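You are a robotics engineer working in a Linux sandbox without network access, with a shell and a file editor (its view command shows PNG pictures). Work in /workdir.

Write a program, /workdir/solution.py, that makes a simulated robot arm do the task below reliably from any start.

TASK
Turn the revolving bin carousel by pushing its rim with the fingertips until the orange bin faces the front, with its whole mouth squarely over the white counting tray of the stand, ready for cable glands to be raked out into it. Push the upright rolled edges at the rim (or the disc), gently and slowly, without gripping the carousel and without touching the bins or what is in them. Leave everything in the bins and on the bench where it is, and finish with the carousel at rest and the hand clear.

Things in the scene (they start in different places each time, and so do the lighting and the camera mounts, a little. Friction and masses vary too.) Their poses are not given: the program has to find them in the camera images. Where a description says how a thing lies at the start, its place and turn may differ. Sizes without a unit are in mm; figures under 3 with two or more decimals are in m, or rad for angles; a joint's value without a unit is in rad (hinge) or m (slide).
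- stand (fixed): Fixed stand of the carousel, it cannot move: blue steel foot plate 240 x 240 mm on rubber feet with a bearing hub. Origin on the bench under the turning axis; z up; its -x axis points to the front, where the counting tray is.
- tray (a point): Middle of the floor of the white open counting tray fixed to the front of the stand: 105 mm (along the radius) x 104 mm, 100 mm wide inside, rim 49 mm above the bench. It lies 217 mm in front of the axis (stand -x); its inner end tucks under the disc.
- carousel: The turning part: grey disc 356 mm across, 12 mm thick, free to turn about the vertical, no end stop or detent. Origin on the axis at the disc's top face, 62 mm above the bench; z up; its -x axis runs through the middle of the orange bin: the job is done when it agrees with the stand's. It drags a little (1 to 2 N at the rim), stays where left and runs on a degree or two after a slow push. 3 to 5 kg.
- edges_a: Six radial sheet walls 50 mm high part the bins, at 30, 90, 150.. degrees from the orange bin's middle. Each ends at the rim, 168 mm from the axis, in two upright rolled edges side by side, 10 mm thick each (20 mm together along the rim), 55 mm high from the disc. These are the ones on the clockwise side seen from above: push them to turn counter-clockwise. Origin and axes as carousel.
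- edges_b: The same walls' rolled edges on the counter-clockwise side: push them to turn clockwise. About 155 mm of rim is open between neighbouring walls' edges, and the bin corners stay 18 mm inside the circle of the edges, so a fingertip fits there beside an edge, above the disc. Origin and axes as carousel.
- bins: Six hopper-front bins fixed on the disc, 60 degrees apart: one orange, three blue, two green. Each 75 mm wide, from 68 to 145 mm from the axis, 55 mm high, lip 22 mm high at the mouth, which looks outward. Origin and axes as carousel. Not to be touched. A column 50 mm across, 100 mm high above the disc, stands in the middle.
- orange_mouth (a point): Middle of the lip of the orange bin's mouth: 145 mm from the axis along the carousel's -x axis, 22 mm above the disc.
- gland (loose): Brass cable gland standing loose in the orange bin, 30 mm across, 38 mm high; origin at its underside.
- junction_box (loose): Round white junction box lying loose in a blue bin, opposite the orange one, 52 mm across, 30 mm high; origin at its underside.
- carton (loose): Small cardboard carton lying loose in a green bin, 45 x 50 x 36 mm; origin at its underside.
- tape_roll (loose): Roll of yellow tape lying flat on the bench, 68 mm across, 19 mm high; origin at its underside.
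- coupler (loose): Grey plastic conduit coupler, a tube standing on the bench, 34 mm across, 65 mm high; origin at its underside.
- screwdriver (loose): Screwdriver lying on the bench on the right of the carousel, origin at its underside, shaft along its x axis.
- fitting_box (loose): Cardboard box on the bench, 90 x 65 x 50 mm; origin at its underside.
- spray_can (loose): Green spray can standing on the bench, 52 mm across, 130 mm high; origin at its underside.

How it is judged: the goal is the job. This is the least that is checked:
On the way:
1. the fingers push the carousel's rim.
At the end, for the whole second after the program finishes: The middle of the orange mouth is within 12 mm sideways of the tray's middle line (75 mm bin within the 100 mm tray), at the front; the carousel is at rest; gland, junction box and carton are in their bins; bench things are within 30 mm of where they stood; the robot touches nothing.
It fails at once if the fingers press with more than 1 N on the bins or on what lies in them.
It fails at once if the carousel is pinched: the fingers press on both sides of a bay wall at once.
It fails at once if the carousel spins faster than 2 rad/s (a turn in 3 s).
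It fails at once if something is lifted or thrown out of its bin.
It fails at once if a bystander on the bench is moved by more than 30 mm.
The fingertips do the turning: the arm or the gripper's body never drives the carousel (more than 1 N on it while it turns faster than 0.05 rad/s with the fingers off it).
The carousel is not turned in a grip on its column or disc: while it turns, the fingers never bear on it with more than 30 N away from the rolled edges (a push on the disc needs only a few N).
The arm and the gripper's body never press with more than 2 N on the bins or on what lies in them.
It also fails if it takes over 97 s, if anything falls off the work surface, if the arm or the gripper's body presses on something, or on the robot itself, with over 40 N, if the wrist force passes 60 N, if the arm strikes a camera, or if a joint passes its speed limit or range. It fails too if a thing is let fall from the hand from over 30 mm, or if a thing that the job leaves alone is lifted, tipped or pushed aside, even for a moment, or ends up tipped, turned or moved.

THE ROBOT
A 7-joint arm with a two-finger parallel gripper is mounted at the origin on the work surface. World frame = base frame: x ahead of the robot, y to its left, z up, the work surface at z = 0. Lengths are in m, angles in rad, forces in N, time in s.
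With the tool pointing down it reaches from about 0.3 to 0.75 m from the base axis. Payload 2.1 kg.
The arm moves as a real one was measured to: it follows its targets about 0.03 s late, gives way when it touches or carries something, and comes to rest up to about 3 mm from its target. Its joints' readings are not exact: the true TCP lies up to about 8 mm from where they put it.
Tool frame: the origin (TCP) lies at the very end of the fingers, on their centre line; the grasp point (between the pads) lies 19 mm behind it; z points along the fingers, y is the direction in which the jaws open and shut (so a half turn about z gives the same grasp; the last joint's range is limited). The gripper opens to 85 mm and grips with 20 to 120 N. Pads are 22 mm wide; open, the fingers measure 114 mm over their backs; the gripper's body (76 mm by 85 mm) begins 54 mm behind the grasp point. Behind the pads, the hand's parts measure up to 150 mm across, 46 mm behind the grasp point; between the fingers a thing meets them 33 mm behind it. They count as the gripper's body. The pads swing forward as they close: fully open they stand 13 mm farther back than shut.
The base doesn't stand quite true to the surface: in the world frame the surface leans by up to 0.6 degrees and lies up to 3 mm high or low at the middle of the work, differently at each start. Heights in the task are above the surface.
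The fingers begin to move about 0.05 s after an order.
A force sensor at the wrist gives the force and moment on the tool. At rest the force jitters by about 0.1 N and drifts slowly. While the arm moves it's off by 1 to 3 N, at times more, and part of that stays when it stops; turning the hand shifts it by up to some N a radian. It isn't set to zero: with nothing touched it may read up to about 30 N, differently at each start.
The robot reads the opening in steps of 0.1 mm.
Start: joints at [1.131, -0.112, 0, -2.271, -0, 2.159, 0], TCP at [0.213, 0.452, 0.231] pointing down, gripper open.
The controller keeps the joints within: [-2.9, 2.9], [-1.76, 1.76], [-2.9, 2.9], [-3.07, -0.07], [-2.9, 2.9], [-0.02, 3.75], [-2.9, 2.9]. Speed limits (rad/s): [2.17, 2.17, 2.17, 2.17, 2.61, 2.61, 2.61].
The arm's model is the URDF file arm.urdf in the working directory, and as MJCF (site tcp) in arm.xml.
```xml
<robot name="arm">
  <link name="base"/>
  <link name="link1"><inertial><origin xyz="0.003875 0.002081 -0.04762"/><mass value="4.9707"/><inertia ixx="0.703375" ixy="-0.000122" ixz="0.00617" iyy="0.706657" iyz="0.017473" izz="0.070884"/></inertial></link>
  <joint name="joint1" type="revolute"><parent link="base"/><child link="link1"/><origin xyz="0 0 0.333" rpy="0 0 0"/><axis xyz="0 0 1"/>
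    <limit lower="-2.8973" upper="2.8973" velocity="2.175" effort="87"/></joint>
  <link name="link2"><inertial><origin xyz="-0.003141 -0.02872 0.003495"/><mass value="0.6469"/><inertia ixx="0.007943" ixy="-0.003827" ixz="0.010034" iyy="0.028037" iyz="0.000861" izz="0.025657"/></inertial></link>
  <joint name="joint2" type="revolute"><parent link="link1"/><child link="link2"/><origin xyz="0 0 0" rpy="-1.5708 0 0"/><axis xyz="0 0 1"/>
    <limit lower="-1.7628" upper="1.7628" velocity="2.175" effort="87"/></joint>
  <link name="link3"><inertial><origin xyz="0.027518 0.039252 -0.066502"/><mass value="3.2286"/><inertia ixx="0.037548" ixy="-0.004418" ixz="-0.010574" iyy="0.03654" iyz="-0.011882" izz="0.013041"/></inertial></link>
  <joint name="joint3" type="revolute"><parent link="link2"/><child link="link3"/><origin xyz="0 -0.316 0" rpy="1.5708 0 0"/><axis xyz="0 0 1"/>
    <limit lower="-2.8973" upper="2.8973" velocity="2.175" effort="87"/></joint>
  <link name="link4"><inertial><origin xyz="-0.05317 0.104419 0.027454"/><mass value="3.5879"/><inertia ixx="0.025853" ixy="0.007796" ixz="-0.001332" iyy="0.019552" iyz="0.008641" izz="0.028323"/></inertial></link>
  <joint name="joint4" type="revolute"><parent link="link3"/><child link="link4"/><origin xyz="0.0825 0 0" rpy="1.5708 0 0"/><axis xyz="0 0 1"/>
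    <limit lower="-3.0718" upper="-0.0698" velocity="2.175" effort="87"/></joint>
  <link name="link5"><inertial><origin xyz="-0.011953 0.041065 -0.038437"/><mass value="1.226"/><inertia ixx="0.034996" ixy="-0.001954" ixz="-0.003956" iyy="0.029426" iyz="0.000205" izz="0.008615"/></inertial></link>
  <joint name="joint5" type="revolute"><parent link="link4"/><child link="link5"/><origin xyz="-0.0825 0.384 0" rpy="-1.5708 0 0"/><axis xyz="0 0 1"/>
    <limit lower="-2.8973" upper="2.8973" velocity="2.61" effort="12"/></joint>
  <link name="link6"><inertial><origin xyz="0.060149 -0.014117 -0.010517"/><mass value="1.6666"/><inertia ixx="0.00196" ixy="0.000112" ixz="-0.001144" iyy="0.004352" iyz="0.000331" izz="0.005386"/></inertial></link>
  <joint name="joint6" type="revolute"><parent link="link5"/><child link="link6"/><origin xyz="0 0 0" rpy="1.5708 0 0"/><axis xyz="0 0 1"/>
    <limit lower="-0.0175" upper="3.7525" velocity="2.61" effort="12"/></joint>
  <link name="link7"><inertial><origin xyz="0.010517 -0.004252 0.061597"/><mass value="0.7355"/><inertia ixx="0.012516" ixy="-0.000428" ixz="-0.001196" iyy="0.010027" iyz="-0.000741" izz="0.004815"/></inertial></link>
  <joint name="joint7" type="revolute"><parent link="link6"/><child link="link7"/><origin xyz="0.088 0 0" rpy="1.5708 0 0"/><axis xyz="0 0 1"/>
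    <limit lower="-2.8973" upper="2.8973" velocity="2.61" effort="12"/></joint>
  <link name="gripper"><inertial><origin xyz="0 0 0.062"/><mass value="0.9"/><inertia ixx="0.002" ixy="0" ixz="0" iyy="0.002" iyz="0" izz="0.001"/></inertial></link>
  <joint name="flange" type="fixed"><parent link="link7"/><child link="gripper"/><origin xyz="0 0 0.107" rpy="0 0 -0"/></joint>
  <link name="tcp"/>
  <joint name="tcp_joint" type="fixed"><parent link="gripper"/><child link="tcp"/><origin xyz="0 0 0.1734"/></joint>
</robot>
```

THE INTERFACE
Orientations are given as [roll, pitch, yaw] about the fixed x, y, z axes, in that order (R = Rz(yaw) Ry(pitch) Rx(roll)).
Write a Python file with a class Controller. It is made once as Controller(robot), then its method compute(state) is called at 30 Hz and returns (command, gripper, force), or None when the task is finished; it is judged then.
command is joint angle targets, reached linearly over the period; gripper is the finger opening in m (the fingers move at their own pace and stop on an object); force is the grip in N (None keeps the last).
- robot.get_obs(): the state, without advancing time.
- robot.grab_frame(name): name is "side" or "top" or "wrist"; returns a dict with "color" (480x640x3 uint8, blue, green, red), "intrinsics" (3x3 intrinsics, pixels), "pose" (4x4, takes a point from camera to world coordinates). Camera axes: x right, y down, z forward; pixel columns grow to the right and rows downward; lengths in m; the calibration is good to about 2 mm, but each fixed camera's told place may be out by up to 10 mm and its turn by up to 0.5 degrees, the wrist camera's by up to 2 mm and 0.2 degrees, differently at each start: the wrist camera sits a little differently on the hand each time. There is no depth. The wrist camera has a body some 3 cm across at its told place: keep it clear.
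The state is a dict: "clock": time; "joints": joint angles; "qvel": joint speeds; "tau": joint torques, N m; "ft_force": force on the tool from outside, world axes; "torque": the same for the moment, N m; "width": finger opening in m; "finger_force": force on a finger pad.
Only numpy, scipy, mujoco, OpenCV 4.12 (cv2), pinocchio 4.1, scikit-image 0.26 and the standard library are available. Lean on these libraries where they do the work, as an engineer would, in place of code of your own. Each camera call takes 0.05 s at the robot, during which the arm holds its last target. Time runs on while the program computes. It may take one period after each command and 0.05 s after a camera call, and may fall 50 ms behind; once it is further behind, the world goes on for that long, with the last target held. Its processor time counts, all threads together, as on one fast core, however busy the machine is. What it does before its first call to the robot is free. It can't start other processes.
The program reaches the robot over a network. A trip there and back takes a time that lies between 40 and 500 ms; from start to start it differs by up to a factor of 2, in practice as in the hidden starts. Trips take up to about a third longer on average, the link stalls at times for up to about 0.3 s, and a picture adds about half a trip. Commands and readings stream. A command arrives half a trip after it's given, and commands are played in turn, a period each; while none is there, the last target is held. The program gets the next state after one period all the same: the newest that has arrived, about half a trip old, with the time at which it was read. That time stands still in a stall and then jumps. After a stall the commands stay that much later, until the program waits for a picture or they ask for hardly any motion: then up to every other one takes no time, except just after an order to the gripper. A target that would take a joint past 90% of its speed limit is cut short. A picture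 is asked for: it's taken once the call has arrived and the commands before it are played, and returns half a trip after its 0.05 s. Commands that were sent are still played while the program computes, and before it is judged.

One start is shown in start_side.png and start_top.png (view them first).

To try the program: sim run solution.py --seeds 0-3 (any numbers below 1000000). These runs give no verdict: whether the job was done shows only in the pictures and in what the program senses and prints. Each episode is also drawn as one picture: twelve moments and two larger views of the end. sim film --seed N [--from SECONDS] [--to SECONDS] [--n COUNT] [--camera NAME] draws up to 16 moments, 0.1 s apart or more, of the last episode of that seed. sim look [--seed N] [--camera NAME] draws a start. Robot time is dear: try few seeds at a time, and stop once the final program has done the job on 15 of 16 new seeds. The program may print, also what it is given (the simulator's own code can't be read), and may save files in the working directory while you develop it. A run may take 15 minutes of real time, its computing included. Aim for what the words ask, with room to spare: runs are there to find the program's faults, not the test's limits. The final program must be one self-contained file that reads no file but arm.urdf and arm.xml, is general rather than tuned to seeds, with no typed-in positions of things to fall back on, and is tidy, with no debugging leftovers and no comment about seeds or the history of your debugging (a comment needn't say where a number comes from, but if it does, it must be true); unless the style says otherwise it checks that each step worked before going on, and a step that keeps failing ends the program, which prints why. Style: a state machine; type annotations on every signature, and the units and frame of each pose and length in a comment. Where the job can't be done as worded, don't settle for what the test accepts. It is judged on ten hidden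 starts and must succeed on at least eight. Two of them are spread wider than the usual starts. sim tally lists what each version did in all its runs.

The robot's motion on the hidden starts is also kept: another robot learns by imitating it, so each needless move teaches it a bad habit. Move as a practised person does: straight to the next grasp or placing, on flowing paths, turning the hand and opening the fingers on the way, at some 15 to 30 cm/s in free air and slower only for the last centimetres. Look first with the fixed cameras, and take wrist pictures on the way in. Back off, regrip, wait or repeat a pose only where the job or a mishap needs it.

View /workdir/start_side.png

View /workdir/start_top.png

```bash
cd /workdir; ls -la; cat arm.xml; sim --help; nproc; python -V
```

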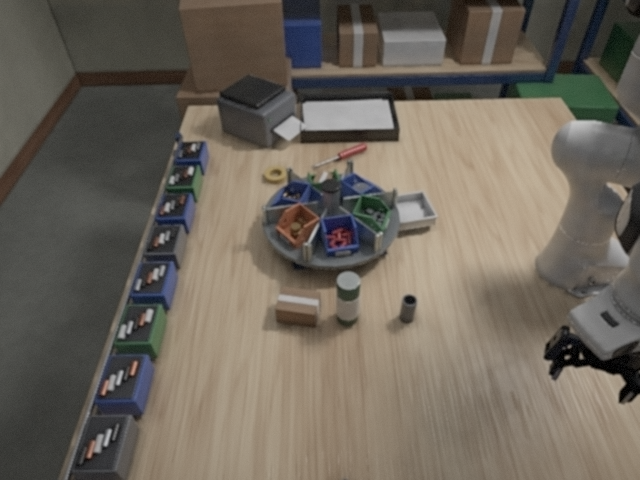

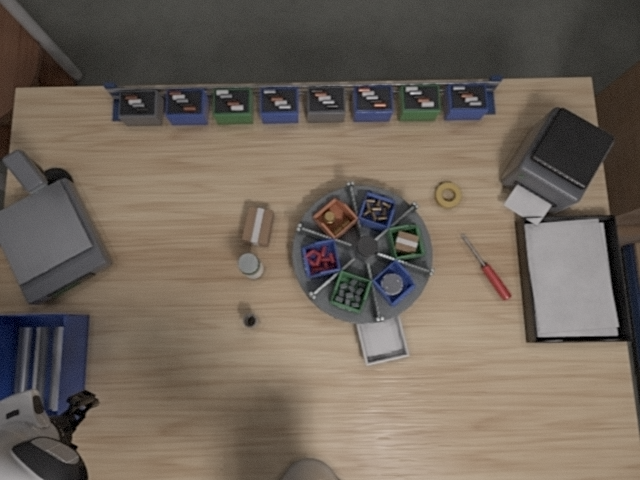

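```text
total 808
drwxr-xr-x  3 agent agent   4096 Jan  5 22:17 .
drwxr-xr-x 23 root  root    4096 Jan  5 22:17 ..
-rw-r--r--  1 agent agent   3563 Jan  1  1970 arm.urdf
-rw-r--r--  1 agent agent   2533 Jan  1  1970 arm.xml
drwxr-xr-x  2 agent agent   4096 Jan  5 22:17 pics
-rw-r--r--  1 agent agent 391626 Jan  1  1970 start_side.png
-rw-r--r--  1 agent agent 412076 Jan  1  1970 start_top.png
<mujoco model="arm">
  <compiler angle="radian" eulerseq="XYZ"/>
  <worldbody>
    <body name="link1" pos="0 0 0.333" euler="0 0 0">
      <joint name="joint1" axis="0 0 1" range="-2.8973 2.8973" armature="0.123"/>
      <inertial pos="0.003875 0.002081 -0.04762" mass="4.9707" fullinertia="0.703375 0.706657 0.070884 -0.000122 0.00617 0.017473"/>
      <body name="link2" pos="0 0 0" euler="-1.5708 0 0">
        <joint name="joint2" axis="0 0 1" range="-1.7628 1.7628" armature="0.0255"/>
        <inertial pos="-0.003141 -0.02872 0.003495" mass="0.6469" fullinertia="0.007943 0.028037 0.025657 -0.003827 0.010034 0.000861"/>
        <body name="link3" pos="0 -0.316 0" euler="1.5708 0 0">
          <joint name="joint3" axis="0 0 1" range="-2.8973 2.8973" armature="0.111"/>
          <inertial pos="0.027518 0.039252 -0.066502" mass="3.2286" fullinertia="0.037548 0.03654 0.013041 -0.004418 -0.010574 -0.011882"/>
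          <body name="link4" pos="0.0825 0 0" euler="1.5708 0 0">
            <joint name="joint4" axis="0 0 1" range="-3.0718 -0.0698" armature="0.152"/>
            <inertial pos="-0.05317 0.104419 0.027454" mass="3.5879" fullinertia="0.025853 0.019552 0.028323 0.007796 -0.001332 0.008641"/>
            <body name="link5" pos="-0.0825 0.384 0" euler="-1.5708 0 0">
              <joint name="joint5" axis="0 0 1" range="-2.8973 2.8973" armature="0.0913"/>
              <inertial pos="-0.011953 0.041065 -0.038437" mass="1.226" fullinertia="0.034996 0.029426 0.008615 -0.001954 -0.003956 0.000205"/>
              <body name="link6" pos="0 0 0" euler="1.5708 0 0">
                <joint name="joint6" axis="0 0 1" range="-0.0175 3.7525" armature="0.111"/>
                <inertial pos="0.060149 -0.014117 -0.010517" mass="1.6666" fullinertia="0.00196 0.004352 0.005386 0.000112 -0.001144 0.000331"/>
                <body name="link7" pos="0.088 0 0" euler="1.5708 0 0">
                  <joint name="joint7" axis="0 0 1" range="-2.8973 2.8973" armature="0.0353"/>
                  <inertial pos="0.010517 -0.004252 0.061597" mass="0.7355" fullinertia="0.012516 0.010027 0.004815 -0.000428 -0.001196 -0.000741"/>
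                  <body name="gripper" pos="0 0 0.107" euler="0 0 -0">
                    <inertial pos="0 0 0.062" mass="0.9" diaginertia="0.002 0.002 0.001"/>
                    <site name="tcp" pos="0 0 0.1734"/>
                  </body>
                </body>
              </body>
            </body>
          </body>
        </body>
      </body>
    </body>
  </worldbody>
</mujoco>usage: sim [-h] {run,look,film,tally} ...

positional arguments:
  {run,look,film,tally}

options:
  -h, --help            show this help message and exit
4
Python 3.13.15
```

```bash
cd /workdir; sim run --help; sim look --help; sim film --help; for s in 1 2 3 4 5 6; do sim look --seed $s --camera top; done; sim look --seed 1 --camera wrist; ls pics; sim tally
```

```text
usage: sim run [-h] [--seeds SEEDS] [--film] program

positional arguments:
  program

options:
  -h, --help     show this help message and exit
  --seeds SEEDS
  --film
usage: sim look [-h] [--seed SEED] [--camera CAMERA]

options:
  -h, --help       show this help message and exit
  --seed SEED
  --camera CAMERA
usage: sim film [-h] [--seed SEED] [--from START] [--to STOP] [--n N]
                [--camera CAMERA]

options:
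  -h, --help       show this help message and exit
  --seed SEED
  --from START
  --to STOP
  --n N
  --camera CAMERA
picture: /workdir/pics/look_1.png
picture: /workdir/pics/look_2.png
picture: /workdir/pics/look_3.png
picture: /workdir/pics/look_4.png
picture: /workdir/pics/look_5.png
picture: /workdir/pics/look_6.png
picture: /workdir/pics/look_7.png
look_1.png
look_2.png
look_3.png
look_4.png
look_5.png
look_6.png
look_7.png
no runs yet
```

```bash
cd /workdir; python -c "
import cv2,numpy as np
im=[cv2.imread(f'pics/look_{i}.png') for i in range(1,8)]
print([i.shape for i in im])
cv2.imwrite('m.png',np.vstack([np.hstack(im[0:3]),np.hstack(im[3:6])]))"
```

View /workdir/m.png

View /workdir/pics/look_7.png

```text
[(480, 640, 3), (480, 640, 3), (480, 640, 3), (480, 640, 3), (480, 640, 3), (480, 640, 3), (480, 640, 3)]
```

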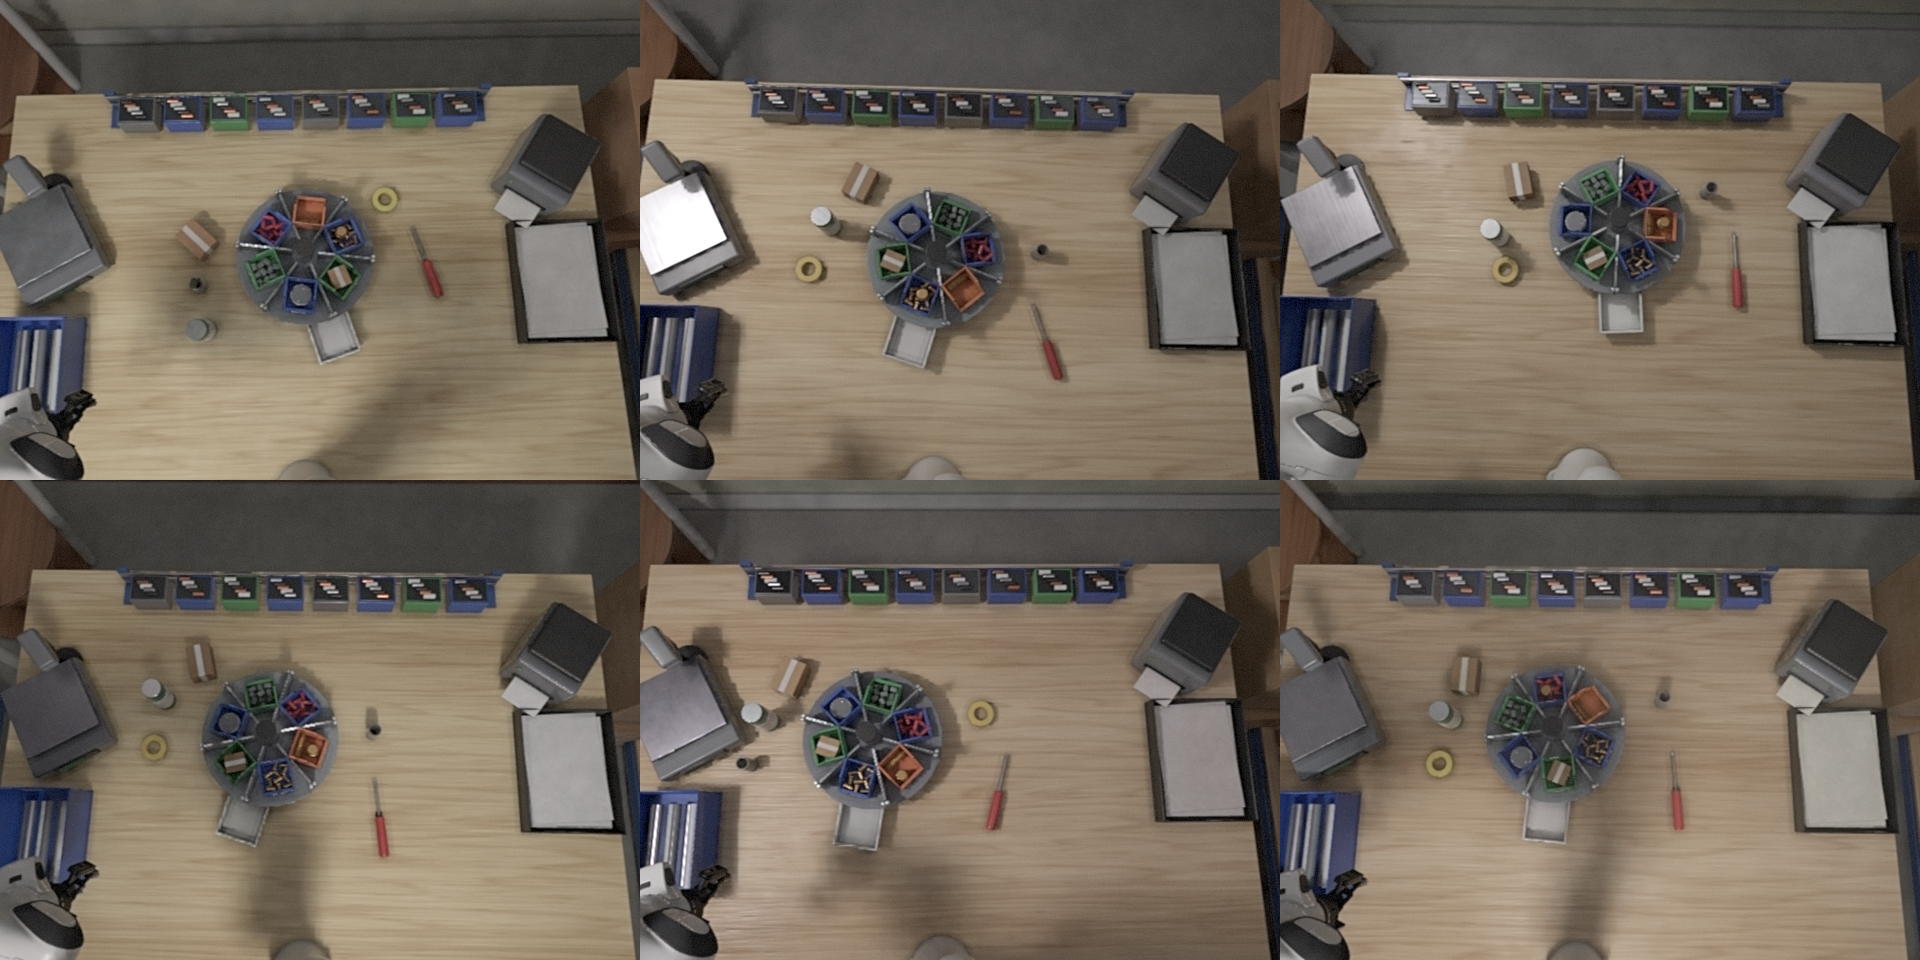

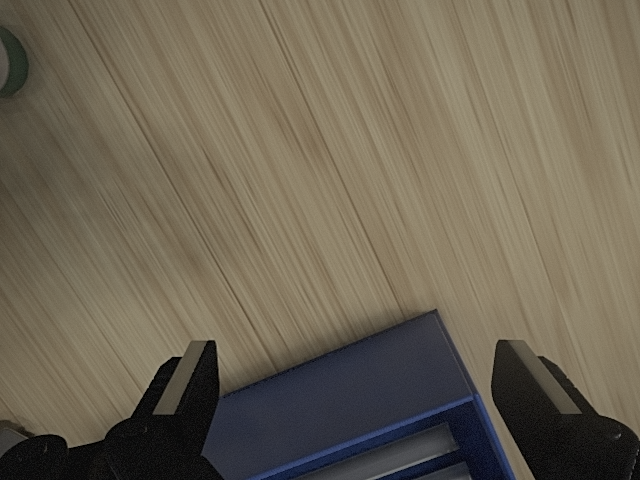

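```bash
cd /workdir; mkdir -p d; cat > grab.py <<'E'
import numpy as np, pickle, time, os
np.set_printoptions(precision=4,suppress=True)
class Controller:
    def __init__(s, robot):
        s.r=robot
    def compute(s, st):
        out={'st':st}
        for n in ('top','side','wrist'):
            out[n]=s.r.grab_frame(n); print(n,out[n].keys(),out[n]['intrinsics'],out[n]['pose'],s.r.get_obs()['clock'])
        print(st)
        pickle.dump(out,open(f'd/start_{len(os.listdir("d"))}.pkl','wb'))
        return None
E
sim run grab.py --seeds 0-1; ls d
```

```text
seed 0: ran (1.72 s)
  peaks (forces smoothed over 0.04 s; joint_speed as a share of its limit): {'wrist_N': 0.06, 'joint_speed': 0.0}
  printed:
    top dict_keys(['color', 'intrinsics', 'pose']) [[458.8602   0.     307.087 ]
     [  0.     458.8602 244.4589]
     [  0.       0.       1.    ]] [[-0.0101 -0.9827  0.185   0.3879]
     [-0.9999  0.0107  0.0022 -0.0272]
     [-0.0041 -0.1849 -0.9827  1.2039]
     [ 0.      0.      0.      1.    ]] 0.1083
    side dict_keys(['color', 'intrinsics', 'pose']) [[494.3888   0.     318.7291]
     [  0.     494.3888 244.2622]
     [  0.       0.       1.    ]] [[-0.9997 -0.0254 -0.0006  0.5979]
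     [-0.0177  0.7106 -0.7034  0.7811]
     [ 0.0183 -0.7032 -0.7108  0.8863]
     [ 0.      0.      0.      1.    ]] 0.25
    wrist dict_keys(['color', 'intrinsics', 'pose']) [[477.6573   0.     323.2222]
     [  0.     477.6573 245.2296]
     [  0.       0.       1.    ]] [[-0.9046  0.4045  0.1342  0.1884]
     [ 0.4262  0.859   0.2838  0.3731]
     [-0.0005  0.3139 -0.9494  0.3732]
     [ 0.      0.      0.      1.    ]] 0.3917
    {'clock': 0.0, 'joints': array([ 1.131 , -0.1126,  0.    , -2.2731, -0.    ,  2.1587,  0.    ]), 'qvel': array([-0.0006,  0.0003, -0.0008, -0.    ,  0.0002,  0.0007, -0.0001]), 'tau': array([ -0.0847, -26.4749,  -0.1905,  23.2264,   0.5775,   2.7318,
            -0.0574]), 'ft_force': array([  4.9293,   9.4017, -15.7433]), 'torque': array([ 0.2313, -0.2864, -0.0998]), 'finger_force': 0.0, 'width': 0.08544500000000001}
seed 1: ran (1.71 s)
  peaks (forces smoothed over 0.04 s; joint_speed as a share of its limit): {'wrist_N': 0.03, 'joint_speed': 0.0}
  printed:
    top dict_keys(['color', 'intrinsics', 'pose']) [[458.8602   0.     307.087 ]
     [  0.     458.8602 244.4589]
     [  0.       0.       1.    ]] [[-0.0201 -0.9826  0.1845  0.3745]
     [-0.9998  0.0207  0.0016 -0.008 ]
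     [-0.0054 -0.1845 -0.9828  1.2214]
     [ 0.      0.      0.      1.    ]] 0.1083
    side dict_keys(['color', 'intrinsics', 'pose']) [[494.3888   0.     318.7291]
     [  0.     494.3888 244.2622]
     [  0.       0.       1.    ]] [[-0.9998  0.017  -0.0091  0.6045]
     [ 0.0185  0.709  -0.7049  0.8008]
     [-0.0056 -0.705  -0.7092  0.8945]
     [ 0.      0.      0.      1.    ]] 0.25
    wrist dict_keys(['color', 'intrinsics', 'pose']) [[477.6573   0.     323.2222]
     [  0.     477.6573 245.2296]
     [  0.       0.       1.    ]] [[-0.9046  0.4045  0.1342  0.1884]
     [ 0.4262  0.859   0.2838  0.3731]
     [-0.0005  0.3139 -0.9494  0.3732]
     [ 0.      0.      0.      1.    ]] 0.3833
    {'clock': 0.0, 'joints': array([ 1.131 , -0.1126,  0.    , -2.2731, -0.    ,  2.1587, -0.    ]), 'qvel': array([-0.0006,  0.0003,  0.0006,  0.0007,  0.0005,  0.0001,  0.0001]), 'tau': array([ -0.2175, -26.2291,  -0.3265,  23.3294,   0.5986,   2.7591,
            -0.0571]), 'ft_force': array([ 1.3801, -9.0145, -4.061 ]), 'torque': array([-0.0968,  0.0324, -0.1152]), 'finger_force': 0.0, 'width': 0.08544500000000001}
2 run
start_0.pkl
start_1.pkl
```

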